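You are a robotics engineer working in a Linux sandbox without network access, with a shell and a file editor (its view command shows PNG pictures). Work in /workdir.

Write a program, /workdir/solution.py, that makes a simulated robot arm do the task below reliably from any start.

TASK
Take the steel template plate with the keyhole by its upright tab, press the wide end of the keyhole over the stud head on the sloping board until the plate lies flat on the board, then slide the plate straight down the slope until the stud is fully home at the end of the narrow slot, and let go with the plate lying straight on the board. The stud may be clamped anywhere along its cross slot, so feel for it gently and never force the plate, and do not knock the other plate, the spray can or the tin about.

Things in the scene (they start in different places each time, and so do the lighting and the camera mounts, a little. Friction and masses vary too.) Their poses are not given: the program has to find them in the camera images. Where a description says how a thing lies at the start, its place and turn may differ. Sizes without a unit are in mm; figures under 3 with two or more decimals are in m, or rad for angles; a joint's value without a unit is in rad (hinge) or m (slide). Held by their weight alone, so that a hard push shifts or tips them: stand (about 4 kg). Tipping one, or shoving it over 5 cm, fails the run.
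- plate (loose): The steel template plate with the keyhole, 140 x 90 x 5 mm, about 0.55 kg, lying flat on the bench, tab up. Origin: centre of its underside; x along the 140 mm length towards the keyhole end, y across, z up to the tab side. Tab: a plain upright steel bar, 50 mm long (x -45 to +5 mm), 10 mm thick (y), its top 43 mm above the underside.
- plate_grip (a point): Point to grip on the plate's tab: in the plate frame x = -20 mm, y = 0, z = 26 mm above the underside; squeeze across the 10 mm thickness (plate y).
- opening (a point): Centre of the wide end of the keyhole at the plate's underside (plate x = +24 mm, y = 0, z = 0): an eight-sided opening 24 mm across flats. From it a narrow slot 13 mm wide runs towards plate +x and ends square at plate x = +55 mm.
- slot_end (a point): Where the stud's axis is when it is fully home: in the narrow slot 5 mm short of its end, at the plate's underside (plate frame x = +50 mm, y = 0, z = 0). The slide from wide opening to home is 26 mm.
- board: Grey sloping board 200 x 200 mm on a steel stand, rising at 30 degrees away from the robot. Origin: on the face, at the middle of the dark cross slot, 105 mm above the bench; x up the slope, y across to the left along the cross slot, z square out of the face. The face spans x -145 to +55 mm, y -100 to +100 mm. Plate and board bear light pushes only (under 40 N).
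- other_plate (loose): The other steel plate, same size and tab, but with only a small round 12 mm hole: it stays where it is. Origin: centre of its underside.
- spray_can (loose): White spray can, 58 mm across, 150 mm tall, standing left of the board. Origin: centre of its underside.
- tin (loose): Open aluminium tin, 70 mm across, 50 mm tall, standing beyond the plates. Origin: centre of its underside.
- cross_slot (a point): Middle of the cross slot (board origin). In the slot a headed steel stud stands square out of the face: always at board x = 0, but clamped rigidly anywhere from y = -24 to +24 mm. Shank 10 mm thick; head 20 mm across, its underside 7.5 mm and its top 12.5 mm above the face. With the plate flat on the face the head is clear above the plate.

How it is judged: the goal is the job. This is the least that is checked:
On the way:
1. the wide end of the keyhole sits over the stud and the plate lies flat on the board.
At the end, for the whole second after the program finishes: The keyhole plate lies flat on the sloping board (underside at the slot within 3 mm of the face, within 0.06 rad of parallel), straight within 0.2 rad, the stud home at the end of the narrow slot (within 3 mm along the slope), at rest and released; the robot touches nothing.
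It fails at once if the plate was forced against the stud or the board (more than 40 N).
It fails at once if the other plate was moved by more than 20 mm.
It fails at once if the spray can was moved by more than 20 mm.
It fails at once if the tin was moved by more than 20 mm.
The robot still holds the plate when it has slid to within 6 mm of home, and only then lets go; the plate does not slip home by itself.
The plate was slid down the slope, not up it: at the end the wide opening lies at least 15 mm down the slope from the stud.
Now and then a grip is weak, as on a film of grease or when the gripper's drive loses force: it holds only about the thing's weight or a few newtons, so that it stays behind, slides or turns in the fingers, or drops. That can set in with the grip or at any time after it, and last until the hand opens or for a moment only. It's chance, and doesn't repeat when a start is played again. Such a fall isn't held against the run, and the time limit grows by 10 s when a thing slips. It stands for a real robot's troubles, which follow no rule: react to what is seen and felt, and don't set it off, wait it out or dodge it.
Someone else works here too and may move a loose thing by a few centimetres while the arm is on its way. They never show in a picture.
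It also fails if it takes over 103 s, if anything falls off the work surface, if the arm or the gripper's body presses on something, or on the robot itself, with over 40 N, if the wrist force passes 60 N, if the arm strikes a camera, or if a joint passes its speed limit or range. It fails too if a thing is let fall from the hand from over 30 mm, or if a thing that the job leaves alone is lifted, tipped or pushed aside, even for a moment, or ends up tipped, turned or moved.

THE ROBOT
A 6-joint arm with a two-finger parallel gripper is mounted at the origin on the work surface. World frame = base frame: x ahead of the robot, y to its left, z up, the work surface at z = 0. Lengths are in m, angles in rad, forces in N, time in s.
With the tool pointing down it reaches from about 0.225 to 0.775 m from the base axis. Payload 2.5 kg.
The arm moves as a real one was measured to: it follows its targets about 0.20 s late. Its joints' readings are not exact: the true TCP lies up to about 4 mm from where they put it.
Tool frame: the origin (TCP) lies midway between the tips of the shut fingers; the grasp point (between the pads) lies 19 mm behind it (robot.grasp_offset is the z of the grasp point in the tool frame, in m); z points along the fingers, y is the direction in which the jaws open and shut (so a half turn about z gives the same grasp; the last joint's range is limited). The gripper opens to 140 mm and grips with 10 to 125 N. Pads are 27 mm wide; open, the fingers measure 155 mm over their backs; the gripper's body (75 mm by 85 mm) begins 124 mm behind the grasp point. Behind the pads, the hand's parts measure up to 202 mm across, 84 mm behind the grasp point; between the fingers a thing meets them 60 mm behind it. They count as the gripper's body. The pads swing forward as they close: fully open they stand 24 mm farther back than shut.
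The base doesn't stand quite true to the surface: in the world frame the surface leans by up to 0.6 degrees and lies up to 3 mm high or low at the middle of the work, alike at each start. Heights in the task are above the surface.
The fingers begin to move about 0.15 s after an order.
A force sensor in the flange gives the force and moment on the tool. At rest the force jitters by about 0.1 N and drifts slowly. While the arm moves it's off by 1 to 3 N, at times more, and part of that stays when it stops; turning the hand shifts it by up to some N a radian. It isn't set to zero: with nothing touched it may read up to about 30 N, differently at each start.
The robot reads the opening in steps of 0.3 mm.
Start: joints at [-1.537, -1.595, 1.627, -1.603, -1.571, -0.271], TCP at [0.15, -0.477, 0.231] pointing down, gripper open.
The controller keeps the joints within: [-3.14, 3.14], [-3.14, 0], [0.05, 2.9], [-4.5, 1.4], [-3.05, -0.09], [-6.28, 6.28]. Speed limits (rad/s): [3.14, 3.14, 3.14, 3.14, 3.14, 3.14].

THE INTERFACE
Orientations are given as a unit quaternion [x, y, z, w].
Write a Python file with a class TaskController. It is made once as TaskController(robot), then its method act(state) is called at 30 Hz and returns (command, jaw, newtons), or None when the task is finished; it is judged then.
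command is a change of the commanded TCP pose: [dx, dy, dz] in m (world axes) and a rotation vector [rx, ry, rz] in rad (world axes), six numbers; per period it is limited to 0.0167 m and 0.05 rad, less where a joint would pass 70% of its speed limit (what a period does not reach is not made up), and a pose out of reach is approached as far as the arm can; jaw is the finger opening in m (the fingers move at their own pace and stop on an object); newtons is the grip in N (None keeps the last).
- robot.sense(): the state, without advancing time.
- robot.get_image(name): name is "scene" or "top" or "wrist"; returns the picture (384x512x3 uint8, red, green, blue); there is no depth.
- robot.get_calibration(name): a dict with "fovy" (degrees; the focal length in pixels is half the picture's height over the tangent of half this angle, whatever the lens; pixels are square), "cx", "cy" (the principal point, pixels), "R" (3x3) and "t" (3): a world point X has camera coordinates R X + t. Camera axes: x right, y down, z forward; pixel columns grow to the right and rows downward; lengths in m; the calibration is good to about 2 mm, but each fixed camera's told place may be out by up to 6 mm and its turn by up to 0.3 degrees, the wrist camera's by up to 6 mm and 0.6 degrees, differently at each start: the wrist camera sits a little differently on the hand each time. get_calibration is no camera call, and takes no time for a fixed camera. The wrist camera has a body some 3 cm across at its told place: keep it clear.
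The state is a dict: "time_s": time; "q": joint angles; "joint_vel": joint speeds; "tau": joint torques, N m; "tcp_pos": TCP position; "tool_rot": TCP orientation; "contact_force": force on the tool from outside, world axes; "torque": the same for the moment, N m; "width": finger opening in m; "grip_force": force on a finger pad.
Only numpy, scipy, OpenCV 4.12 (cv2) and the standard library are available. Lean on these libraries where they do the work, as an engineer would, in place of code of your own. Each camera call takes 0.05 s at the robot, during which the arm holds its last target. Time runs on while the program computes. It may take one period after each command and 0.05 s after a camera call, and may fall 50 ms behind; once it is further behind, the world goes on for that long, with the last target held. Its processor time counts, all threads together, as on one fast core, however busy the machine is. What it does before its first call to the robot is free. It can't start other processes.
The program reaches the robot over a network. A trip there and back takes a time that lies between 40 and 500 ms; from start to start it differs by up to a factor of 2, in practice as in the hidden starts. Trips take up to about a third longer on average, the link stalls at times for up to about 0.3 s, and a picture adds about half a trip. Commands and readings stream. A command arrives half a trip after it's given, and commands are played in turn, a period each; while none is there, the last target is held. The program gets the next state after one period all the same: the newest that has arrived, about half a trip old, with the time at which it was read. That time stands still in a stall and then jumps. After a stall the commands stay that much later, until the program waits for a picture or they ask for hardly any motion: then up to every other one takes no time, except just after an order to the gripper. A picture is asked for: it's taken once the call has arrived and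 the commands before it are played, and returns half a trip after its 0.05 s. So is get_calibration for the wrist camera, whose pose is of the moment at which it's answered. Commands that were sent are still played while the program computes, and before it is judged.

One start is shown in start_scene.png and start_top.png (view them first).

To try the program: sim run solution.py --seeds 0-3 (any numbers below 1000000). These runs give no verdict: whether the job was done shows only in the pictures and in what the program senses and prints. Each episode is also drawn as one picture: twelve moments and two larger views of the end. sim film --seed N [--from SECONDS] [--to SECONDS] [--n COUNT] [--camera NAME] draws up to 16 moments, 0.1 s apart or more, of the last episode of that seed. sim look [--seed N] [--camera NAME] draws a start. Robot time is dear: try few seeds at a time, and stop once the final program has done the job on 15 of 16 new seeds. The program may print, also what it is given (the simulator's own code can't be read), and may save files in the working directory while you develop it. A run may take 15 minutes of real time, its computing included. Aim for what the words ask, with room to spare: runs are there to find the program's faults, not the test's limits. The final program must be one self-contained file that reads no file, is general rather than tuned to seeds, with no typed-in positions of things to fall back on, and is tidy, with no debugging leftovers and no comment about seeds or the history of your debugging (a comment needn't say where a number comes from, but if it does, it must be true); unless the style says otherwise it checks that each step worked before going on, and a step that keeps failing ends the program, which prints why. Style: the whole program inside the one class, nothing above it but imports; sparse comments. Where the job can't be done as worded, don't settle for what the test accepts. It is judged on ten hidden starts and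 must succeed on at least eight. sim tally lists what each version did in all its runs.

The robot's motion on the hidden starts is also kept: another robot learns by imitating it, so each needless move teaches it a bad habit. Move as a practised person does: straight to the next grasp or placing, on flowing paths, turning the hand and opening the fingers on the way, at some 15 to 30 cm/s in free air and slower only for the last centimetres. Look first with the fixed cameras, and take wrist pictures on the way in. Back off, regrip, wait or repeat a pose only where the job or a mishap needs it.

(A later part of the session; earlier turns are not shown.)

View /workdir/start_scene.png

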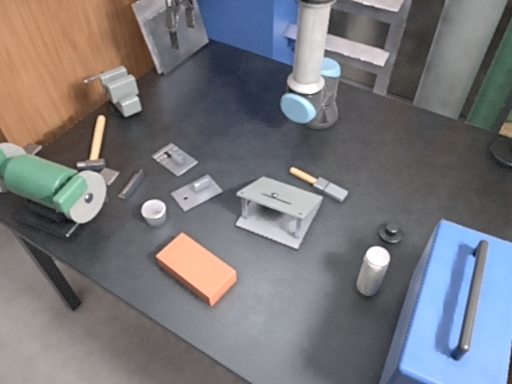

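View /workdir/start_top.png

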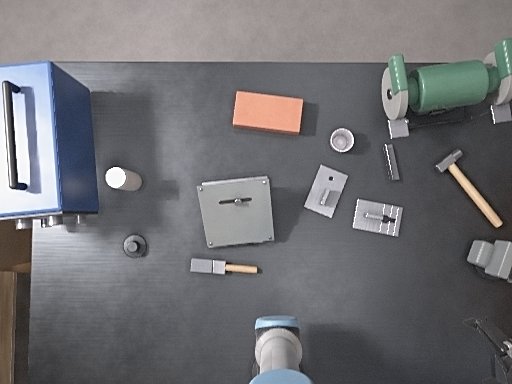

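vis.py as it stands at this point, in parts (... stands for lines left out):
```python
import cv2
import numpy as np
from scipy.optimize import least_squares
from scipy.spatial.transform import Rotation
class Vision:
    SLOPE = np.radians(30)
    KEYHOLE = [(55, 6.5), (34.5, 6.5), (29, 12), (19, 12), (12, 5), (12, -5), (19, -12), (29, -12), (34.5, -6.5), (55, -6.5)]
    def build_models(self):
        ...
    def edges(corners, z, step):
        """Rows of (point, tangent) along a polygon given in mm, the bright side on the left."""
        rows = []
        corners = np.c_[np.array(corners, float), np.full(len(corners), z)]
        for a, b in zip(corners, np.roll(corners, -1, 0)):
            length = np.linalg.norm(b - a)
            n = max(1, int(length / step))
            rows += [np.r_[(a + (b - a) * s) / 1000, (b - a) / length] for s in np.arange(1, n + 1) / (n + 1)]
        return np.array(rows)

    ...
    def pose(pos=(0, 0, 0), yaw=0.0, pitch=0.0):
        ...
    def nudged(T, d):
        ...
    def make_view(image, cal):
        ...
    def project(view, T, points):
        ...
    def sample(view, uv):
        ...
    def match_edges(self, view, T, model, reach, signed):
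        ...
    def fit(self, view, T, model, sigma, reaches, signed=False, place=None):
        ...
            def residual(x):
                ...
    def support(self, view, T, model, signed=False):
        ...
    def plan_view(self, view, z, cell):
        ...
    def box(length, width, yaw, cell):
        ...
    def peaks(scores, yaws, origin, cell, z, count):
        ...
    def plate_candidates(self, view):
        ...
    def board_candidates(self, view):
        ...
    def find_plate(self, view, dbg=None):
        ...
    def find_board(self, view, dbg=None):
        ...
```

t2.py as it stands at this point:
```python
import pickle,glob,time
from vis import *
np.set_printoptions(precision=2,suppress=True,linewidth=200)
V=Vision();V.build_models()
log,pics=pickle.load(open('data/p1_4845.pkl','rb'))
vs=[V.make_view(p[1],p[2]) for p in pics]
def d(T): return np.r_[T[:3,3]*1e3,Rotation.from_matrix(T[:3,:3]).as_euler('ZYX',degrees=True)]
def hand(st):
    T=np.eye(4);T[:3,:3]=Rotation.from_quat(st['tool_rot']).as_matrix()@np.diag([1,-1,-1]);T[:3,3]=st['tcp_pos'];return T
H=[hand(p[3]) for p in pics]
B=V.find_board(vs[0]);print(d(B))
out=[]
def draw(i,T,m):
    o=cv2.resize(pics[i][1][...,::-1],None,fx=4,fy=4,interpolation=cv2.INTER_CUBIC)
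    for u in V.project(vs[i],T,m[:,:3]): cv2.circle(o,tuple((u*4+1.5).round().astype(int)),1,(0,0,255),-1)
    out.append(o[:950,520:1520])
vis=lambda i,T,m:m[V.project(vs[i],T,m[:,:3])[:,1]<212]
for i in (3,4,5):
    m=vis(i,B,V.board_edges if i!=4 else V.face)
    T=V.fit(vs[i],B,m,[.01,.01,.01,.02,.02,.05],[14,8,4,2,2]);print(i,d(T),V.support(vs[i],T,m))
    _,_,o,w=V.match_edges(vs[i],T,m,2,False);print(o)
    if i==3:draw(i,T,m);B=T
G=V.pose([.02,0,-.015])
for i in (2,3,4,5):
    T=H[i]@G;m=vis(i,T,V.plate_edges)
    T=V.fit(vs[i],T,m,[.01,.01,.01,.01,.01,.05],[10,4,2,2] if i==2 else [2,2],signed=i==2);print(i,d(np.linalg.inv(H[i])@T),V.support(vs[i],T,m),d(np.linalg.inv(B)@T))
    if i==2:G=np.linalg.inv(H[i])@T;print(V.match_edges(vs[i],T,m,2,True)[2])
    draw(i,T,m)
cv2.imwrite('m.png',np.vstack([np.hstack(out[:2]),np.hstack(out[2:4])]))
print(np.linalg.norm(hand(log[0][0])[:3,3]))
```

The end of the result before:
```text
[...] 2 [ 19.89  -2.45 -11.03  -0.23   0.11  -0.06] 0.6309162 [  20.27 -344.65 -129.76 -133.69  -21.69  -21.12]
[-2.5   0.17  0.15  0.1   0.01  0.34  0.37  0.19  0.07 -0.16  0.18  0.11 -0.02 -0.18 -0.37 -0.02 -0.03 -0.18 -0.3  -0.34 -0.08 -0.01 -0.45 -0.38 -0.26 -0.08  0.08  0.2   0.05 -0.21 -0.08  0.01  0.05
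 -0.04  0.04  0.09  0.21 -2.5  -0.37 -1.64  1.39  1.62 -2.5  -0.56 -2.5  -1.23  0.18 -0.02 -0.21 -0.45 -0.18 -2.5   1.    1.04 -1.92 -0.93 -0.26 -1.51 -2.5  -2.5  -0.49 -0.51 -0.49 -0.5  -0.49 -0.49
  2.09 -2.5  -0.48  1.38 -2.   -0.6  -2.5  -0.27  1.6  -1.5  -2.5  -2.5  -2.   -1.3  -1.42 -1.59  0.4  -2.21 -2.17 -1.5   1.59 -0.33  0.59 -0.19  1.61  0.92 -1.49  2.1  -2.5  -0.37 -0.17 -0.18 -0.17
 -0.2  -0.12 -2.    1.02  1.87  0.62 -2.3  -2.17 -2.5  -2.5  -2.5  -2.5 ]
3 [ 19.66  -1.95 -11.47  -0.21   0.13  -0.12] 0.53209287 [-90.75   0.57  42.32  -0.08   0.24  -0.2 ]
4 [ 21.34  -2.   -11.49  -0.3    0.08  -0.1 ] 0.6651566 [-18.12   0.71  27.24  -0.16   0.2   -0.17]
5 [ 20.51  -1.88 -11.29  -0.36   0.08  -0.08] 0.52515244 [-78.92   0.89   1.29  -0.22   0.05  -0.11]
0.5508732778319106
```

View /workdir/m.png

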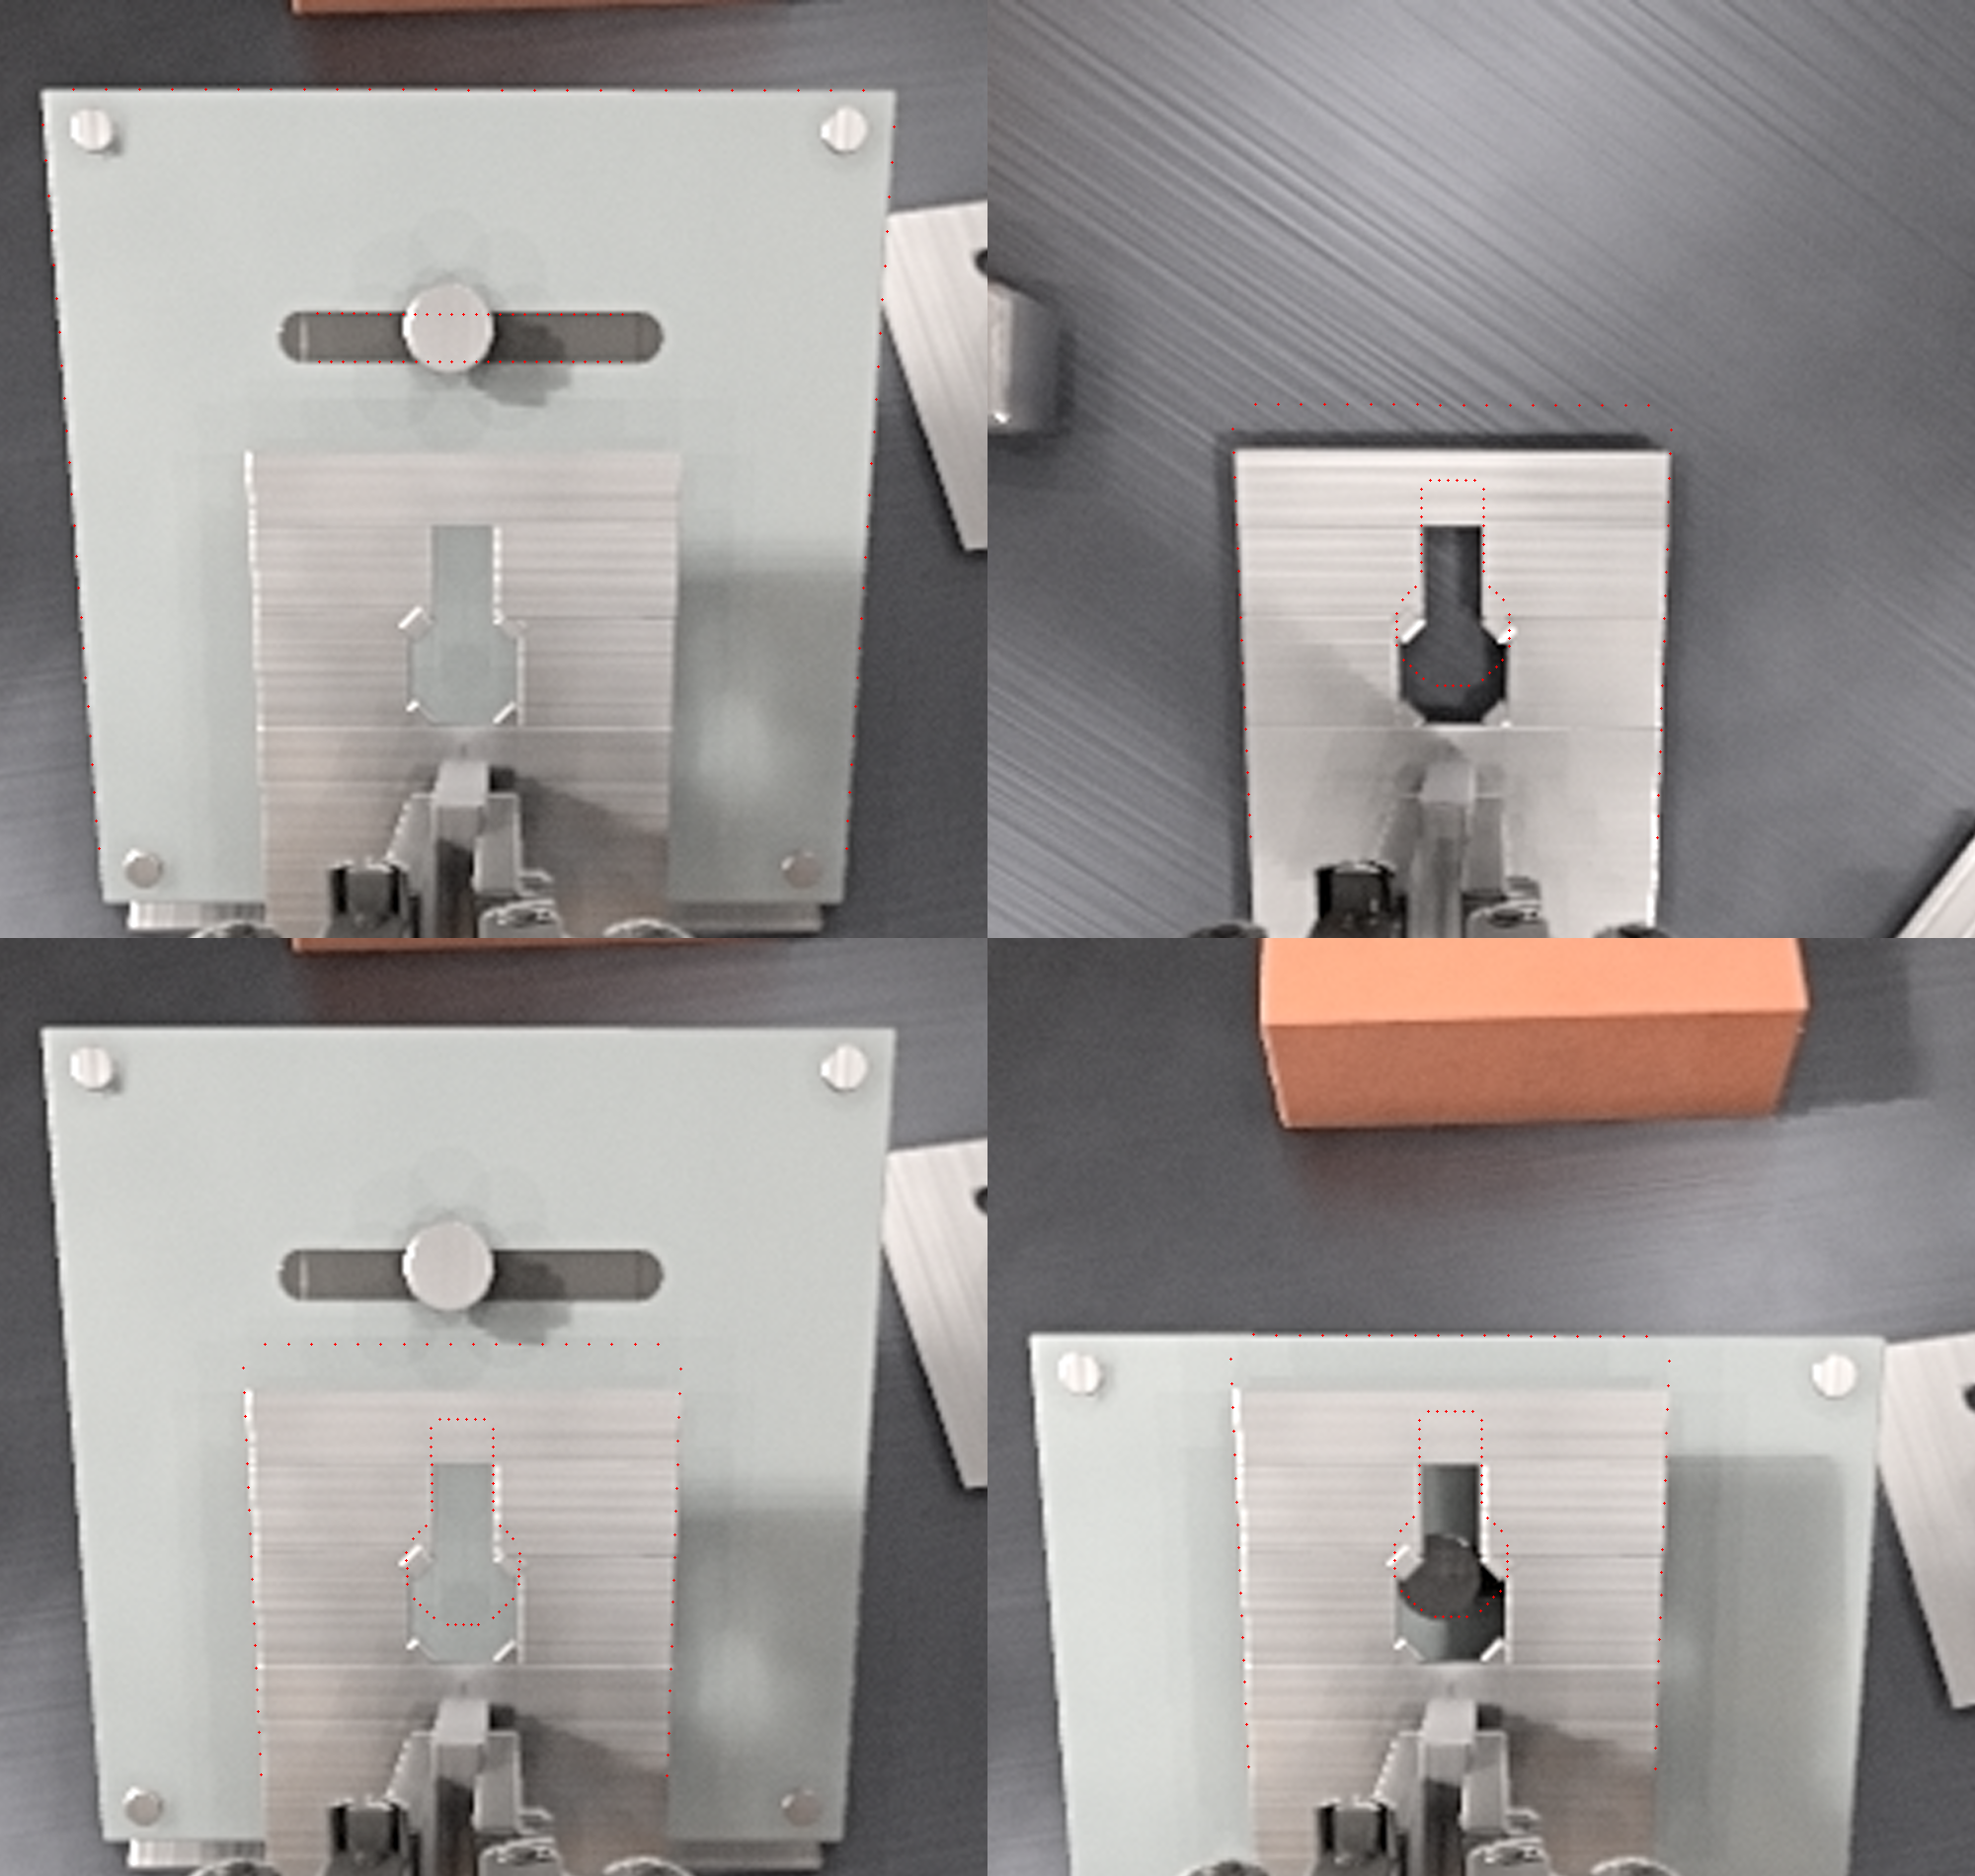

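```bash
cd /workdir; cat > solution.py <<'E'
import itertools

import cv2
import numpy as np
from scipy.interpolate import BSpline
from scipy.optimize import least_squares
from scipy.spatial.transform import Rotation


class TaskController:
    """Hangs the keyhole plate on the stud.

    Poses are 4x4 matrices. The hand frame is the tool frame turned over (z up the fingers, x towards
    the wrist camera), so that it lies parallel to the held plate. Plate and stud are both measured
    with the wrist camera, whose mounting error then cancels.
    """

    DT = 1 / 30
    SLOPE = np.radians(30)
    KEYHOLE = [(55, -6.5), (34.5, -6.5), (29, -12), (19, -12), (12, -5),
               (12, 5), (19, 12), (29, 12), (34.5, 6.5), (55, 6.5)]
    OPENING, TRAVEL, HEAD_TOP = 0.024, 0.026, 0.0125
    GRASP = (-0.020, 0, 0.014)  # TCP in the plate frame, the fingertips clear of the plate
    OPEN, SQUEEZE = 0.042, 50
    HOVER, CARRY_HEIGHT = 0.0165, 0.205
    LEAD = 0.0008  # how far the command may run ahead of the arm near a contact; this bounds the force

    class Mishap(Exception):
        pass

    def __init__(self, robot):
        self.robot = robot
        self.rim = self.edges([(70, 45), (-70, 45), (-70, -45), (70, -45)], 5, 4)
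        self.keyhole = self.edges(self.KEYHOLE, 5, 2)
        self.plate_edges = np.vstack([self.rim, self.keyhole])
        self.face = self.edges([(55, 100), (-145, 100), (-145, -100), (55, -100)], 0, 5)
        slot = self.edges([(6, -38), (-6, -38), (-6, 38), (6, 38)], 0, 3)
        self.slot = slot[np.abs(slot[:, 4]) > 0.5]
        self.board_edges = np.vstack([self.face, self.slot])
        turns = np.linspace(0, 2 * np.pi, 40, endpoint=False)
        self.head = self.edges(10 * np.c_[np.cos(turns), np.sin(turns)], 12.5, 2)
        self.state = self.target = None
        self.forces = []
        self.fresh = True
        self.jaw = self.OPEN
        self.carrying = self.on_stud = False
        self.steps = self.run()

    def act(self, state):
        self.fresh = self.state is None or state["time_s"] > self.state["time_s"]
        self.state = state
        if self.fresh:
            self.forces = self.forces[-7:] + [state["contact_force"]]
        if self.target is None:
            self.target = self.hand()
            self.yaw = self.angles(self.target)[0]
        new = next(self.steps, None)
        if new is None:
            return None
        turn = Rotation.from_matrix(new[:3, :3] @ self.target[:3, :3].T).as_rotvec()
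        command = np.r_[new[:3, 3] - self.target[:3, 3], turn]
        self.yaw += (self.angles(new)[0] - self.yaw + np.pi) % (2 * np.pi) - np.pi
        self.target = new
        return command, self.jaw, self.SQUEEZE

    # The job

    def run(self):
        if not self.survey():
            print("Giving up: the plate and the board were not both found.")
            return
        for attempt in range(6):
            try:
                if attempt:
                    yield from self.recover()
                yield from self.pick()
                if not self.on_stud:
                    yield from self.carry()
                    yield from self.seat()
                yield from self.slide()
                yield from self.release()
                return
            except self.Mishap as mishap:
                print(f"{self.state['time_s']:.1f} s: {mishap}")
            if self.state["time_s"] > 85:
                break
        print("Giving up: the step above keeps failing.")

    def survey(self):
        self.park = self.hand()
        self.wrist = dict(self.robot.get_calibration("wrist"))
        self.mount = np.c_[self.wrist["R"], self.wrist["t"]] @ self.park
        self.plate = self.board = self.stud = self.grip = None
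        for name in ("top", "scene", "top"):
            view = self.look(name)
            if self.plate is None:
                self.plate = self.find_plate(view)
            if self.board is None:
                self.board = self.find_board(view)
            if self.plate is not None and self.board is not None:
                self.rest = self.plate
                return True
        return False

    def pick(self):
        self.jaw = self.OPEN
        for _ in range(3):
            hover = self.plate @ self.pose((-0.035, 0, 0.072))
            far = np.linalg.norm((hover - self.target)[:2, 3]) > 0.08
            yield from self.move([self.raised(hover, 0.17)] * far + [hover])
            yield from self.settle(0.03)
            expected, self.plate = self.plate, self.locate_plate(self.look("wrist"), self.plate)
            if self.plate is None:
                raise self.Mishap("the plate is not where it was seen")
            if np.linalg.norm((self.plate - expected)[:2, 3]) < 0.05:
                break
        grasp = self.plate @ self.pose(self.GRASP)
        above = [grasp @ self.pose((0, 0, z)) for z in (0.055, 0.04)]
        yield from self.move(above + [grasp], speed=0.12, guard=12)
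        yield from self.settle(0.04)
        self.jaw = 0.0
        yield from self.wait(lambda: self.holds() and self.state["grip_force"] > 0.6 * self.SQUEEZE, 1.2)
        if not self.holds():
            raise self.Mishap("the fingers missed the tab")
        view = self.look("wrist")
        guess = self.hand() @ np.linalg.inv(self.pose(self.GRASP))
        guess = self.search(view, guess, self.plate_edges, x=self.span(0.016), y=self.span(0.009), z=self.span(0.008, 0.004))
        plate = self.fit(view, guess, self.plate_edges, [0.01, 0.01, 0.01, 0.01, 0.01, 0.03], [3, 2, 2])
        if self.plate_support(view, plate) < 0.3:
            raise self.Mishap("the plate does not sit square in the fingers")
        self.grip = np.linalg.inv(self.hand()) @ plate
        if plate[2, 2] > 0.998 and plate[2, 3] < 0.015:
            self.rest = plate
        self.on_stud = self.stud is not None and self.hangs(plate)
        if self.on_stud:
            self.track_board(view)

    def carry(self):
        """Bring the plate just below the stud, from where the wrist camera sees the stud and the whole slot."""
        self.carrying = True
        viewpoint = self.pose((-0.105, 0, 0.05)) @ np.linalg.inv(self.grip)
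        goal = self.board @ viewpoint
        up = self.target @ self.pose((0, 0, max(0.05, self.CARRY_HEIGHT - self.target[2, 3])))
        yield from self.move([up, self.raised(goal, self.CARRY_HEIGHT), goal])
        for _ in range(3):
            yield from self.settle()
            view = self.look("wrist")
            self.check_grip(view)
            if self.find_stud(view):
                return
            viewpoint = self.pose((-0.012, 0, 0.005)) @ viewpoint
            yield from self.move([self.board @ viewpoint])
        raise self.Mishap("the stud was not seen")

    def seat(self):
        path = [self.holding_at((-0.01, 0, 0.04)), self.holding_at((0, 0, self.HOVER))]
        for aim in 0.0018 * np.array([(0, 0), (0, 1), (0, -1), (1, 0), (-1, 0)]):
            if path:
                yield from self.move(path, speed=0.15)
                path = None
            yield from self.settle()
            view = self.look("wrist")
            self.check_grip(view)
            self.track_board(view)
            self.zero = np.mean(self.forces[-4:], axis=0)
            yield from self.lower(aim)
            if self.offset()[2] < 0.003:
                self.carrying, self.on_stud = False, True
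                return
            print(f"Contact {1000 * self.offset()[2]:.0f} mm above the face; trying again.")
            yield from self.unhook()
        raise self.Mishap("the opening does not go over the stud")

    def lower(self, aim):
        """Square onto the board until contact, feeling the way past the stud's head and onto the face."""
        sent = self.offset()
        while self.load()[2] < 3:
            now = self.offset()
            if now[2] < -0.005:
                raise self.Mishap("no contact with the board")
            step = np.zeros(3)
            step[:2] = np.clip(0.25 * (aim - sent[:2]), -0.0005, 0.0005)
            if np.linalg.norm(aim - now[:2]) < 0.001 or np.linalg.norm(aim - sent[:2]) < 0.00002:
                free_to = self.HEAD_TOP + 0.0012 if now[2] > self.HEAD_TOP - 0.0012 else 0.0012
                step[2] = -np.clip(sent[2] - min(free_to, now[2] - self.LEAD), 0.00001, 0.02 * self.DT)
            sent += step
            yield from self.shift(step)

    def slide(self):
        if self.offset()[0] < -0.016:
            yield from self.push_back()
        for _ in range(3):
            before = self.offset()[0]
            stopped = yield from self.draw_down()
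            if stopped and abs(self.offset()[0] + self.TRAVEL) < 0.002:
                return
            yield from self.settle()
            plate = self.locate_on_stud(self.look("wrist"))
            if plate is None:
                raise self.Mishap("the plate no longer lies on the stud")
            self.grip = np.linalg.inv(self.hand()) @ plate
            if self.offset()[0] < 0.0015 - self.TRAVEL:
                return
            if self.offset()[0] > before - 0.003:
                break
        raise self.Mishap("the plate does not slide home")

    def draw_down(self):
        """Slide down the slope under a light press; True if the stud stopped the plate."""
        sent = self.offset()[0]
        for tick in range(300):
            now, load = self.offset()[0], self.load()
            if not self.holds():
                raise self.Mishap("the tab slipped out of the fingers")
            stopped = load[0] > 4 + 0.8 * max(load[2], 0)
            if stopped or now < -self.TRAVEL - 0.003:
                break
            pace = 0.02 * self.DT * np.clip((tick - 5) / 8, 0, 1)
            along = min(max(sent - min(0.0015 - self.TRAVEL, now - self.LEAD), 0.00001), pace)
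            sent -= along
            sideways = load[1] - np.clip(load[1], -2, 2)
            yield from self.shift([-along, *(6e-5 * self.DT * np.array([sideways, load[2] - 4]))])
        yield from self.shift([now - sent - 0.0001, 0, 0])
        return stopped

    def push_back(self):
        """Bring a plate that ran down by itself back to the opening, so that it is slid home in the hand."""
        yield from self.move([self.holding_at((-0.004, self.offset()[1], self.offset()[2]), self.target)], speed=0.012, guard=15)

    def release(self):
        self.jaw = self.OPEN
        if not (yield from self.wait(lambda: self.state["width"] > 0.018, 2.0)):
            raise self.Mishap("the fingers do not open")
        yield from self.move([self.target @ self.pose((0, 0, 0.06))], speed=0.15)
        yield from self.settle(0.01)
        view = self.look("wrist")
        self.track_board(view)
        plate = self.locate_on_stud(view)
        if plate is None or abs(self.offset(plate)[0] + self.TRAVEL) > 0.003:
            raise self.Mishap("the released plate is not home")
        print("The plate is home.")

    # Recovery

    def recover(self):
        self.carrying = False
        self.plate = None
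        if self.holds() and self.jaw == 0 and self.grip is not None and not self.on_stud:
            yield from self.set_down()
        self.jaw = self.OPEN
        yield from self.wait(lambda: self.state["width"] > 0.02, 2.0)
        if self.plate is None:
            yield from self.find_again()
        else:
            yield from self.move([self.target @ self.pose((0, 0, 0.04))], speed=0.15)
        self.on_stud, self.grip = False, None

    def unhook(self):
        """Lift the plate clear of the stud's head, stopping if it catches."""
        sent, start = self.offset()[2], np.mean(self.forces[-3:], axis=0)
        while sent < self.HOVER:
            pull = min(self.load()[2], (self.forces[-1] - start) @ self.stud[:3, 2])
            if pull < -10 and self.load()[2] < -8:
                self.on_stud = True
                raise self.Mishap("the plate is caught under the stud's head")
            step = np.clip(self.offset()[2] + 2 * self.LEAD - sent, 0.00001, 0.01 * self.DT)
            sent += step
            yield from self.shift([0, 0, step])

    def set_down(self):
        """Put a plate that has slipped in the fingers back where it lay."""
        above = self.rest @ self.pose((0, 0, 0.07)) @ np.linalg.inv(self.grip)
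        path = [above]
        if np.linalg.norm((above - self.target)[:2, 3]) > 0.03:
            if self.stud is not None and np.linalg.norm(self.offset()[:2]) < 0.03:
                yield from self.unhook()
            up = self.target @ self.pose((0, 0, max(0.0, self.CARRY_HEIGHT - self.target[2, 3])))
            path = [up, self.raised(above, self.CARRY_HEIGHT), above]
        elif self.target[2, 3] < above[2, 3]:
            path = [self.raised(above, self.target[2, 3])]
        yield from self.move(path, speed=0.2)
        yield from self.settle(0.01)
        if not self.holds():
            return
        grip, score = self.measure_grip(self.look("wrist"))
        goal = self.rest @ self.pose((0, 0, 0.004)) @ np.linalg.inv(grip if score > 0.3 else self.grip)
        try:
            yield from self.move([self.raised(goal, min(self.target[2, 3], goal[2, 3] + 0.04)), goal], speed=0.04, guard=12)
        except self.Mishap:
            pass
        self.plate = self.rest

    def find_again(self):
        """Look for a lost plate from where the hand is, then from higher up, then with the arm out of the way."""
        near_rest = np.linalg.norm((self.rest - self.target)[:2, 3]) < 0.07
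        up = self.target @ self.pose((0, 0, np.clip(0.16 - self.target[2, 3], 0.05 * (not near_rest), 0.06)))
        high = self.pose((*up[:2, 3], 0.28), self.yaw)
        for path in ([up], [high], [self.raised(self.park, 0.28), self.park]):
            yield from self.move(path)
            yield from self.settle(0.01)
            for name in ("wrist", "top", "scene"):
                view = self.look(name)
                if name == "wrist" and self.stud is not None:
                    self.plate = self.locate_on_stud(view)
                if self.plate is None:
                    self.plate = self.find_plate(view)
                if self.plate is None:
                    self.plate = self.find_fallen(view)
                if self.plate is not None:
                    return
        raise self.Mishap("the plate is nowhere to be seen with its tab up")

    # Motion and touch

    def move(self, poses, speed=0.3, guard=None):
        """Glide to the last pose along a spline that rounds off the others."""
        yaw, points = self.yaw, []
        for T in [self.target] + poses:
            angles = self.angles(T)
            options = angles[0] + 2 * np.pi * np.arange(-1, 2)
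            yaw = angles[0] = options[np.argmin(np.abs(options - yaw) + 0.9 * np.abs(options))]
            points.append(np.r_[T[:3, 3], angles])
        degree = min(2, len(poses))
        knots = np.r_[np.zeros(degree), np.linspace(0, 1, len(points) - degree + 1), np.ones(degree)]
        spline, u = BSpline(knots, np.array(points), degree), np.linspace(0, 1, 200)
        change = np.diff(spline(u), axis=0)
        cost = np.hypot(np.linalg.norm(change[:, :3], axis=1) / speed, np.linalg.norm(change[:, 3:], axis=1) / 1.4)
        clock = np.r_[0, np.cumsum(cost + 1e-9)]
        ramp = np.clip(np.sqrt(clock[-1]) / 2, 0.1, 0.45)
        t = np.arange(self.DT, clock[-1] + ramp + self.DT, self.DT)
        progress = np.cumsum(np.sin(np.pi / 2 * np.minimum(np.minimum(t, t[-1] + self.DT - t) / ramp, 1)) ** 2)
        start = np.mean(self.forces[-3:], axis=0)
        for point in spline(np.interp(progress / progress[-1] * clock[-1], clock, u)):
            if guard and np.linalg.norm(self.forces[-1] - start) > guard:
                yield from self.back_off()
                raise self.Mishap("the hand met something")
            self.watch_grip()
            yield self.pose(point[:3], *point[3:])

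    def back_off(self):
        T = self.target.copy()
        for position in np.linspace(T[:3, 3], self.state["tcp_pos"], 4)[1:]:
            T = T.copy()
            T[:3, 3] = position
            yield T

    def shift(self, step):
        """One step in the board's axes, then a pause for as long as the readings stand still."""
        self.watch_grip()
        T = self.target.copy()
        T[:3, 3] += self.stud[:3, :3] @ step
        yield T

    def wait(self, done, seconds):
        for _ in range(int(seconds / self.DT)):
            if done():
                return True
            yield self.target
        return done()

    def settle(self, speed=0.004):
        end = self.state["time_s"]
        for _ in range(45):
            last = self.state
            self.watch_grip()
            yield self.target
            if self.fresh:
                moved = np.linalg.norm(self.state["tcp_pos"] - last["tcp_pos"])
                behind = np.linalg.norm(self.state["tcp_pos"] - self.target[:3, 3])
                elapsed = self.state["time_s"] - last["time_s"]
                if moved < speed * elapsed and behind < 0.005 and self.state["time_s"] > end + 0.1:
                    return

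    def holds(self):
        return 0.005 < self.state["width"] < 0.013

    def watch_grip(self):
        if self.carrying and not self.holds():
            raise self.Mishap("the plate slipped out of the fingers")

    def hand(self):
        T = self.pose(self.state["tcp_pos"])
        T[:3, :3] = Rotation.from_quat(self.state["tool_rot"]).as_matrix() @ np.diag([1, -1, -1])
        return T

    def load(self):
        return (np.mean(self.forces[-2:], axis=0) - self.zero) @ self.stud[:3, :3]

    def offset(self, plate=None):
        """The keyhole's opening as seen from the foot of the stud, in the board's axes."""
        plate = self.hand() @ self.grip if plate is None else plate
        return (np.linalg.inv(self.stud) @ plate @ [self.OPENING, 0, 0, 1])[:3]

    def holding_at(self, offset):
        return self.stud @ self.pose(np.subtract(offset, (self.OPENING, 0, 0))) @ np.linalg.inv(self.grip)

    def hangs(self, plate):
        x, y, z = self.offset(plate)
        return -0.032 < x < 0.005 and abs(y) < 0.008 and z < 0.006

    # Finding things

    def look(self, name):
        image = self.robot.get_image(name)
        self.state = self.robot.sense()
        self.forces.append(self.state["contact_force"])
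        if name == "wrist":
            # Below the fingertips the picture shows mostly the hand.
            view = self.make_view(image, self.wrist, self.mount @ np.linalg.inv(self.hand()))
            view["last_row"] = self.project(view, self.hand(), np.zeros((1, 3)))[0, 1]
            return view
        calibration = self.robot.get_calibration(name)
        return self.make_view(image, calibration, np.c_[calibration["R"], calibration["t"]])

    def find_plate(self, view):
        """The keyhole plate lying flat anywhere on the bench."""
        cell, yaws = 0.003, np.radians(np.arange(0, 180, 6))
        gx, gy = self.plan_gradient(view, 0.005, cell)
        inflow = -cv2.Sobel(gx, -1, 1, 0) - cv2.Sobel(gy, -1, 0, 1)
        votes = np.array([cv2.filter2D(inflow, -1, self.box(0.14, 0.09, yaw, cell)) for yaw in yaws])
        found = []
        for position, yaw in self.peaks(votes, yaws, cell, 4):
            T = self.fit(view, self.pose((*position, 0), yaw), self.rim, [0.01, 0.01, 0.005, 0, 0, 0.1], [4, 2], True)
            found += [T, T @ self.pose(yaw=np.pi)]
        return self.best_plate(view, found, 0.6, True)

    def find_fallen(self, view):
        """The plate lying on the board or leaning on its lower edge."""
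        found = []
        for frame, x in ((self.board, self.span(0.06, 0.004) - 0.09),
                         (self.board @ self.pose((-0.145, 0, 0), pitch=0.25), self.span(0.04, 0.004) - 0.035)):
            T = self.search(view, frame, self.plate_edges[::3], x=x, y=self.span(0.1, 0.004), yaw=self.span(0.64, 0.08))
            found.append(self.fit(view, T, self.plate_edges, [0.01, 0.01, 0.01, 0.1, 0.1, 0.1], [4, 2, 2]))
        return self.best_plate(view, found, 0.55)

    def locate_plate(self, view, guess):
        """The plate close below the wrist camera, perhaps moved since it was last seen."""
        flat = guess[2, 2] > 0.995
        if self.stud is not None and not flat and self.hangs(guess):
            return self.locate_on_stud(view)
        T = self.search(view, guess, self.plate_edges[::3], x=self.span(0.06, 0.003), y=self.span(0.06, 0.003),
                        yaw=self.span(0.48, 0.06))
        tilt = 0 if flat else 0.1
        T = self.fit(view, T, self.plate_edges, [0.01, 0.01, 0.01, tilt, tilt, 0.1], [5, 3, 2], flat)
        if flat and self.plate_support(view, T, True) < 0.7:
            tilted = self.search(view, T, self.plate_edges[::3], x=self.span(0.009, 0.003), y=self.span(0.006, 0.003),
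                                 z=np.arange(0, 0.031, 0.006), pitch=self.span(0.4, 0.1), roll=self.span(0.3, 0.1))
            tilted = self.fit(view, tilted, self.plate_edges, [0.01, 0.01, 0.01, 0.1, 0.1, 0.1], [4, 2, 2], True)
            if self.plate_support(view, tilted, True) > self.plate_support(view, T, True) + 0.15:
                T = tilted
        if self.plate_support(view, T, flat) < 0.45:
            return None
        if T[2, 2] > 0.9995 and abs(T[2, 3]) < 0.012:
            T[2, 3] /= 2  # the camera and the joints are about equally unsure of the bench's height
        return T

    def locate_on_stud(self, view):
        T = self.search(view, self.stud, self.plate_edges, x=self.span(0.018, 0.001) - 0.037,
                        y=self.span(0.004), yaw=self.span(0.24, 0.03))
        T = self.fit(view, T, self.plate_edges, [0.003, 0.003, 0.001, 0, 0, 0.05], [2, 2])
        return self.best_plate(view, [T], 0.3)

    def measure_grip(self, view):
        """Where the plate is in the hand, given that it can only slide and turn in the plane of the pads."""
        pivot = self.pose((self.GRASP[0], 0, 0.03))
        edges = self.plate_edges - np.r_[pivot[:3, 3], 0, 0, 0]
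        T = self.search(view, self.hand() @ self.grip @ pivot, edges[::2], x=self.span(0.02, 0.001),
                        z=np.arange(-0.03, 0.007, 0.003), pitch=self.span(0.72, 0.04))
        T = self.fit(view, T, edges, [0.005, 0.001, 0.005, 0, 0.05, 0], [2, 2]) @ np.linalg.inv(pivot)
        return np.linalg.inv(self.hand()) @ T, self.plate_support(view, T)

    def check_grip(self, view):
        T = self.hand() @ self.grip
        T_near = self.fit(view, T, self.plate_edges, [0.001, 0.0005, 0, 0, 0, 0], [2])
        if self.plate_support(view, T) > 0.5 and np.linalg.norm((T_near - T)[:3, 3]) < 0.0007:
            return
        grip, score = self.measure_grip(view)
        moved = np.linalg.norm(((grip - self.grip) @ [self.OPENING, 0, 0, 1])[:3])
        if moved > 0.001 and score > self.plate_support(view, T) + 0.15:
            raise self.Mishap("the plate has slipped in the fingers")

    def find_board(self, view):
        """Votes of the dark slot and of the face's outline, each part seen in a plan view at its own height."""
        cell, yaws = 0.004, np.radians(np.arange(-32, 33, 4))
        dark = cv2.morphologyEx(np.log(self.plan(view, 0.105, cell) + 20), cv2.MORPH_BLACKHAT, np.ones((1, 7), np.uint8))
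        slot = np.array([cv2.filter2D(np.minimum(dark, 0.5), -1, self.box(0.01, 0.09, yaw, cell)) for yaw in yaws])
        outline = np.zeros_like(slot)
        for x in np.linspace(-0.145, 0.055, 11):
            end = not -0.14 < x < 0.05
            edge = np.pad(np.abs(self.plan_gradient(view, 0.105 + x * np.sin(self.SLOPE), cell)[0 if end else 1]), 50)
            for votes, yaw in zip(outline, yaws):
                axes = self.pose(yaw=yaw, pitch=-self.SLOPE)[:2, :2]
                for y in np.linspace(-0.09, 0.09, 9) if end else (-0.1, 0.1):
                    col, row = np.round(axes @ [x, y] / cell).astype(int) + 50
                    votes += edge[row:row + dark.shape[0], col:col + dark.shape[1]]
        position, yaw = next(self.peaks(slot * outline ** 2, yaws, cell, 1))
        T = self.fit(view, self.pose((*position, 0.105), yaw, -self.SLOPE), self.board_edges,
                     [0.01, 0.01, 0.005, 0, 0, 0.05], [4, 2, 2])
        if self.support(view, T, self.face) * self.support(view, T, self.slot, True) < 0.2:
            return None
        return self.pose(T[:3, 3], self.angles(T)[0], -self.SLOPE)

    def find_stud(self, view):
        T = self.search(view, self.board, self.board_edges[::2], x=self.span(0.024), y=self.span(0.024),
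                        z=self.span(0.012, 0.004), yaw=self.span(0.04, 0.02))
        T = self.fit(view, T, self.board_edges, [0.01, 0.01, 0.01, 0.02, 0.02, 0.05], [4, 2, 2])
        if self.support(view, T, self.face) < 0.5:
            return False
        self.board = T
        # The head is where the slot is not dark; its outline then gives the exact place.
        y = self.span(0.037, 0.0005)
        light = self.sample(view["grey"], self.project(view, T, np.c_[0 * y, y, 0 * y + 0.006])[None])[0]
        light = np.convolve(light / light.max(), np.ones(37) / 37, "same")
        places = y[np.abs(y) <= 0.026]
        outline = self.scores(view, T, self.head, np.c_[0 * places, places, 0 * places])
        stud = T @ self.pose((0, places[np.argmax(outline * np.interp(places, y, light))], 0))
        stud = self.fit(view, stud, self.head, [0.0005, 0.005, 0, 0, 0, 0], [2, 2])
        if self.support(view, stud, self.head) < 0.5:
            return False
        self.stud = stud
        return True

    def track_board(self, view):
        T = self.fit(view, self.board, self.face, [0.003, 0.003, 0.003, 0.003, 0.003, 0.01], [3, 2])
        if self.support(view, T, self.face) > 0.6:
            self.board, self.stud = T, T @ np.linalg.inv(self.board) @ self.stud

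    def best_plate(self, view, poses, least, signed=False):
        scores = [self.plate_support(view, T, signed) for T in poses]
        return poses[np.argmax(scores)] if max(scores) > least else None

    def plate_support(self, view, T, signed=False):
        return self.support(view, T, self.rim, signed) * self.support(view, T, self.keyhole, signed)

    # Matching edge models to a picture

    @staticmethod
    def edges(corners, z, step):
        """Rows of (point, tangent) along a polygon given in mm, the bright side on the left."""
        rows = []
        corners = np.c_[np.array(corners, float), np.full(len(corners), z)]
        for a, b in zip(corners, np.roll(corners, -1, 0)):
            length = np.linalg.norm(b - a)
            n = max(1, int(length / step))
            rows += [np.r_[(a + (b - a) * s) / 1000, (b - a) / length] for s in np.arange(1, n + 1) / (n + 1)]
        return np.array(rows)

    @staticmethod
    def make_view(image, calibration, extrinsics):
        f = image.shape[0] / 2 / np.tan(np.radians(calibration["fovy"]) / 2)
        K = np.array([[f, 0, calibration["cx"]], [0, f, calibration["cy"]], [0, 0, 1]])
        colour = cv2.cvtColor(image.astype(np.float32), cv2.COLOR_RGB2YCrCb) * np.float32([1, 2, 2])
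        colour = cv2.GaussianBlur(colour, (0, 0), 0.6)
        smooth = cv2.GaussianBlur(colour, (0, 0), 0.9)
        gx, gy = cv2.Sobel(smooth, -1, 1, 0, scale=1 / 8), cv2.Sobel(smooth, -1, 0, 1, scale=1 / 8)
        tensor = [cv2.transform(a * b, np.ones((1, 3))) for a, b in ((gx, gx), (gx, gy), (gy, gy))]
        tensor = cv2.merge([part / (tensor[0] + tensor[2] + 9) for part in tensor])
        return {"P": K @ extrinsics, "colour": colour, "grey": colour[..., 0].copy(), "tensor": tensor,
                "last_row": image.shape[0] - 4}

    @staticmethod
    def project(view, T, points):
        M = view["P"] @ T
        h = points @ M[:, :3].T + M[:, 3]
        return h[..., :2] / h[..., 2:]

    @staticmethod
    def sample(image, uv, mode=cv2.INTER_CUBIC):
        return cv2.remap(image, uv.astype(np.float32), None, mode)

    def outline(self, view, T, model):
        uv = self.project(view, T, model[:, :3])
        along = self.project(view, T, model[:, :3] + 1e-3 * model[:, 3:]) - uv
        normal = np.c_[along[:, 1], -along[:, 0]] / np.linalg.norm(along, axis=1)[:, None]
        return uv, normal, np.all((uv > 3) & (uv < [view["grey"].shape[1] - 4, view["last_row"]]), axis=1)

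    def scores(self, view, T, model, shifts):
        """Mean edge strength along the model for each of many shifts."""
        n = self.outline(view, T, model)[1]
        M = (view["P"] @ T).astype(np.float32)
        a, b = (shifts @ M[:, :3].T + M[:, 3]).astype(np.float32), (model[:, :3] @ M[:, :3].T).astype(np.float32)
        u, v, w = (a[:, k, None] + b[:, k] for k in range(3))
        u, v = u / w, v / w
        seen = v < view["last_row"]
        tensor = cv2.remap(view["tensor"], u, np.where(seen, v, np.float32(-9)), cv2.INTER_LINEAR)
        weights = np.c_[n[:, 0] ** 2, 2 * n[:, 0] * n[:, 1], n[:, 1] ** 2].astype(np.float32)
        return tensor.reshape(len(shifts), -1) @ weights.ravel() / np.maximum(seen.sum(axis=1), 0.6 * len(model))

    def search(self, view, T, model, x=(0,), y=(0,), z=(0,), yaw=(0,), pitch=(0,), roll=(0,)):
        """The best pose on a grid of shifts and turns about T."""
        shifts = np.stack(np.meshgrid(x, y, z), axis=-1).reshape(-1, 3)
        best, best_score = T, -1
        for angles in itertools.product(yaw, pitch, roll):
            turn = self.pose((0, 0, 0), *angles)
            scores = self.scores(view, T @ turn, model, shifts @ turn[:3, :3])
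            if scores.max() > best_score:
                best, best_score = T @ self.pose(shifts[np.argmax(scores)]) @ turn, scores.max()
        return best

    def match(self, view, T, model, reach, signed):
        """For each model point the nearest strong edge across it, to a fraction of a pixel."""
        uv, normal, seen = self.outline(view, T, model)
        s = np.arange(-reach - 1, reach + 1.01, 0.5)
        profile = self.sample(view["colour"], uv[:, None] + s[None, :, None] * normal[:, None])
        slope = profile[:, 2:] - profile[:, :-2]
        slope = slope[..., 0] if signed else np.linalg.norm(slope, axis=2)
        left, mid, right, s = slope[:, :-2], slope[:, 1:-1], slope[:, 2:], s[2:-2]
        peaks = np.where((mid >= left) & (mid > right), mid, 0)
        pick = np.arange(len(uv)), np.argmax(peaks * np.exp(-(s / reach) ** 2), axis=1)
        bend = np.minimum(left[pick] - 2 * mid[pick] + right[pick], -1e-6)
        offset = s[pick[1]] + np.clip(0.25 * (left[pick] - right[pick]) / bend, -0.5, 0.5)
        return uv + offset[:, None] * normal, normal, offset, np.clip((peaks[pick] - 2) / 4, 0, 1) * seen, seen

    def fit(self, view, T, model, sigma, reaches, signed=False):
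        """Refine T; sigma is the doubt about each of its own shifts and turns, 0 for those that are fixed."""
        basis = np.diag(sigma)[:, np.flatnonzero(sigma)]

        def place(x):
            d, D = basis @ x, np.eye(4)
            D[:3, :3], D[:3, 3] = cv2.Rodrigues(d[3:])[0], d[:3]
            return T @ D

        def residuals(x):
            r = np.sum((self.project(view, place(x), model[:, :3]) - edge) * normal, axis=1)
            return np.r_[weight * np.sign(r) * reach / 4 * np.sqrt(np.log1p((4 * r / reach) ** 2)), x]

        x = np.zeros(basis.shape[1])
        for reach in reaches:
            edge, normal, _, weight, _ = self.match(view, place(x), model, reach, signed)
            x = least_squares(residuals, x, method="lm", max_nfev=40, xtol=1e-3, ftol=1e-3).x
        return place(x)

    def support(self, view, T, model, signed=False):
        """The share of the visible model points that lie on an edge."""
        _, _, offset, weight, seen = self.match(view, T, model, 2, signed)
        return np.sum(weight * (np.abs(offset) < 0.9)) / max(seen.sum(), 0.35 * len(model))

    @staticmethod
    def plan(view, z, cell):
        """The arm's reach seen from straight above at height z; columns run along x, rows along y."""
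        A = np.array([[cell, 0, 0.1], [0, cell, -0.75], [0, 0, z], [0, 0, 1]])
        return cv2.warpPerspective(view["grey"], view["P"] @ A, (int(0.75 / cell), int(1.5 / cell)),
                                   flags=cv2.WARP_INVERSE_MAP | cv2.INTER_LINEAR).clip(0)

    def plan_gradient(self, view, z, cell):
        plan = self.plan(view, z, cell)
        gx, gy = cv2.Sobel(plan, -1, 1, 0, scale=1 / 8), cv2.Sobel(plan, -1, 0, 1, scale=1 / 8)
        norm = np.hypot(gx, gy) + 5
        return gx / norm, gy / norm

    @staticmethod
    def peaks(votes, yaws, cell, count):
        best = votes.max(axis=0)
        for _ in range(count):
            col, row = cv2.minMaxLoc(best)[3]
            yield (0.1 + cell * col, -0.75 + cell * row), yaws[np.argmax(votes[:, row, col])]
            cv2.circle(best, (col, row), int(0.03 / cell), -1e9, -1)

    @staticmethod
    def box(length, width, yaw, cell):
        n = int(np.hypot(length, width) / 2 / cell) + 2
        y, x = np.mgrid[-n:n + 1, -n:n + 1]
        u, v = x * np.cos(yaw) + y * np.sin(yaw), y * np.cos(yaw) - x * np.sin(yaw)
        inside = np.clip(length / 2 / cell - abs(u) + 0.5, 0, 1) * np.clip(width / 2 / cell - abs(v) + 0.5, 0, 1)
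        return inside.astype(np.float32)

    # Geometry

    @staticmethod
    def pose(position=(0, 0, 0), yaw=0.0, pitch=0.0, roll=0.0):
        T = np.eye(4)
        T[:3, :3] = Rotation.from_euler("ZYX", [yaw, pitch, roll]).as_matrix()
        T[:3, 3] = position
        return T

    @staticmethod
    def angles(T):
        return Rotation.from_matrix(T[:3, :3]).as_euler("ZYX")

    @staticmethod
    def raised(T, z):
        T = T.copy()
        T[2, 3] = max(z, T[2, 3])
        return T

    @staticmethod
    def span(half, step=0.002):
        return np.arange(-half, half + step / 2, step)
E
cat > t2.py <<'E'
import pickle,glob,time,cv2,numpy as np
from solution import *
cv2.setNumThreads(1)
np.set_printoptions(precision=2,suppress=True,linewidth=200)
V=TaskController(None)
log,pics=pickle.load(open('data/p1_4845.pkl','rb'))
def d(T): return None if T is None else np.r_[T[:3,3]*1e3,np.degrees(V.angles(T))]
def view(i):
    n,im,c,st,_=pics[i];V.state=st;E=np.c_[c['R'],c['t']];v=V.make_view(im,c,E)
    if n=='wrist':v['last_row']=V.project(v,V.hand(),np.zeros((1,3)))[0,1];print('  mount',(E@V.hand())[:,3]*1e3,v['last_row'])
    return v
def tm(f,*a):
    t=time.time();r=f(*a);print('  ',f.__name__,round(time.time()-t,3));return r
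V.stud=None
v=view(0);P=tm(V.find_plate,v);V.board=tm(V.find_board,v);print(d(P),d(V.board))
v=tm(view,1);P=tm(V.locate_plate,v,P);print(d(P),V.plate_support(v,P,True),d(V.find_plate(v)))
v=view(2);g=V.search(v,V.hand()@np.linalg.inv(V.pose(V.GRASP)),V.plate_edges,x=V.span(.016),y=V.span(.009),z=V.span(.008,.004))
for s in (False,True):
  for sg in (.1,.01):
    P=V.fit(v,g,V.plate_edges,[.01,.01,.01,sg,sg,.03],[3,2,2],s);V.grip=np.linalg.inv(V.hand())@P;print(d(V.grip),V.plate_support(v,P))
for i in (3,4,5):
    v=view(i);print(V.plate_support(v,V.hand()@V.grip),[round(V.plate_support(v,V.hand()@V.grip@V.pose((x,0,0))),2) for x in(.001,.002,.004,.008,-.002,-.005)])
    g,s=tm(V.measure_grip,v);print(d(g),s)
    if i==4: V.track_board(v)
    else: print(tm(V.find_stud,v))
    print(d(V.board),d(np.linalg.inv(V.board)@V.stud),V.support(v,V.stud,V.head),V.offset()*1e3)
print(d(tm(V.find_fallen,v)))
E
python3 t2.py
```

```text
   find_plate 0.153
   find_board 0.069
[ 517.37 -256.63    1.52 -146.74    0.      0.  ] [497.31  99.21 111.77  -9.22 -30.    -0.  ]
  mount [-10.5   20.49 232.86] 211.36169429172796
   view 0.004
   locate_plate 0.023
[ 531.68 -262.      2.25 -147.05    0.      0.  ] 0.9609844419691298 [ 531.67 -261.97    4.79 -147.05    0.      0.  ]
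  mount [-10.49  20.49 232.87] 211.35686825535527
[ 10.86  -2.37 -11.11  -0.31   0.69  -0.1 ] 1.0
[ 10.88  -2.37 -11.46  -0.33   0.06  -0.01] 1.0
[ 10.86  -2.38 -11.1   -0.31   0.69  -0.11] 1.0
[ 10.88  -2.37 -11.46  -0.33   0.06  -0.01] 1.0
  mount [-10.5   20.49 232.86] 211.35918079851777
0.45009333978999744 [np.float64(0.31), np.float64(0.32), np.float64(0.24), np.float64(0.19), np.float64(0.37), np.float64(0.25)]
   measure_grip 0.024
[ 10.95  -1.8  -13.95  -0.33  -3.66  -0.01] 0.7729683444590674
   find_stud 0.03
True
[490.    98.   107.25  -9.19 -29.87   0.15] [ 0.03  4.77  0.   -0.    0.    0.  ] 1.0 [-75.77  -4.66  42.25]
  mount [-10.5   20.48 232.86] 211.35233909846966
0.5679810697382147 [np.float64(0.28), np.float64(0.27), np.float64(0.21), np.float64(0.23), np.float64(0.31), np.float64(0.27)]
   measure_grip 0.023
[ 10.46  -1.88 -11.57  -0.33   1.64  -0.01] 0.9408255230296741
[490.17  97.78 107.49  -9.36 -29.88   0.23] [0.03 4.77 0.   0.   0.   0.  ] 0.7619041442871094 [-5.09 -4.32 27.24]
  mount [-10.5   20.49 232.86] 211.36011510457223
0.5318394574252042 [np.float64(0.27), np.float64(0.24), np.float64(0.36), np.float64(0.14), np.float64(0.25), np.float64(0.21)]
   measure_grip 0.023
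[ 10.96  -1.99 -15.31  -0.33  -4.88  -0.01] 0.8469759485938332
   find_stud 0.032
True
[490.47  97.57 107.03  -9.38 -29.83   0.19] [ 0.07  4.77  0.   -0.    0.    0.  ] 1.0 [-65.1   -4.26   1.51]
   find_fallen 0.049
[415.11 110.71  61.18  -8.89 -33.36  -1.38]
```

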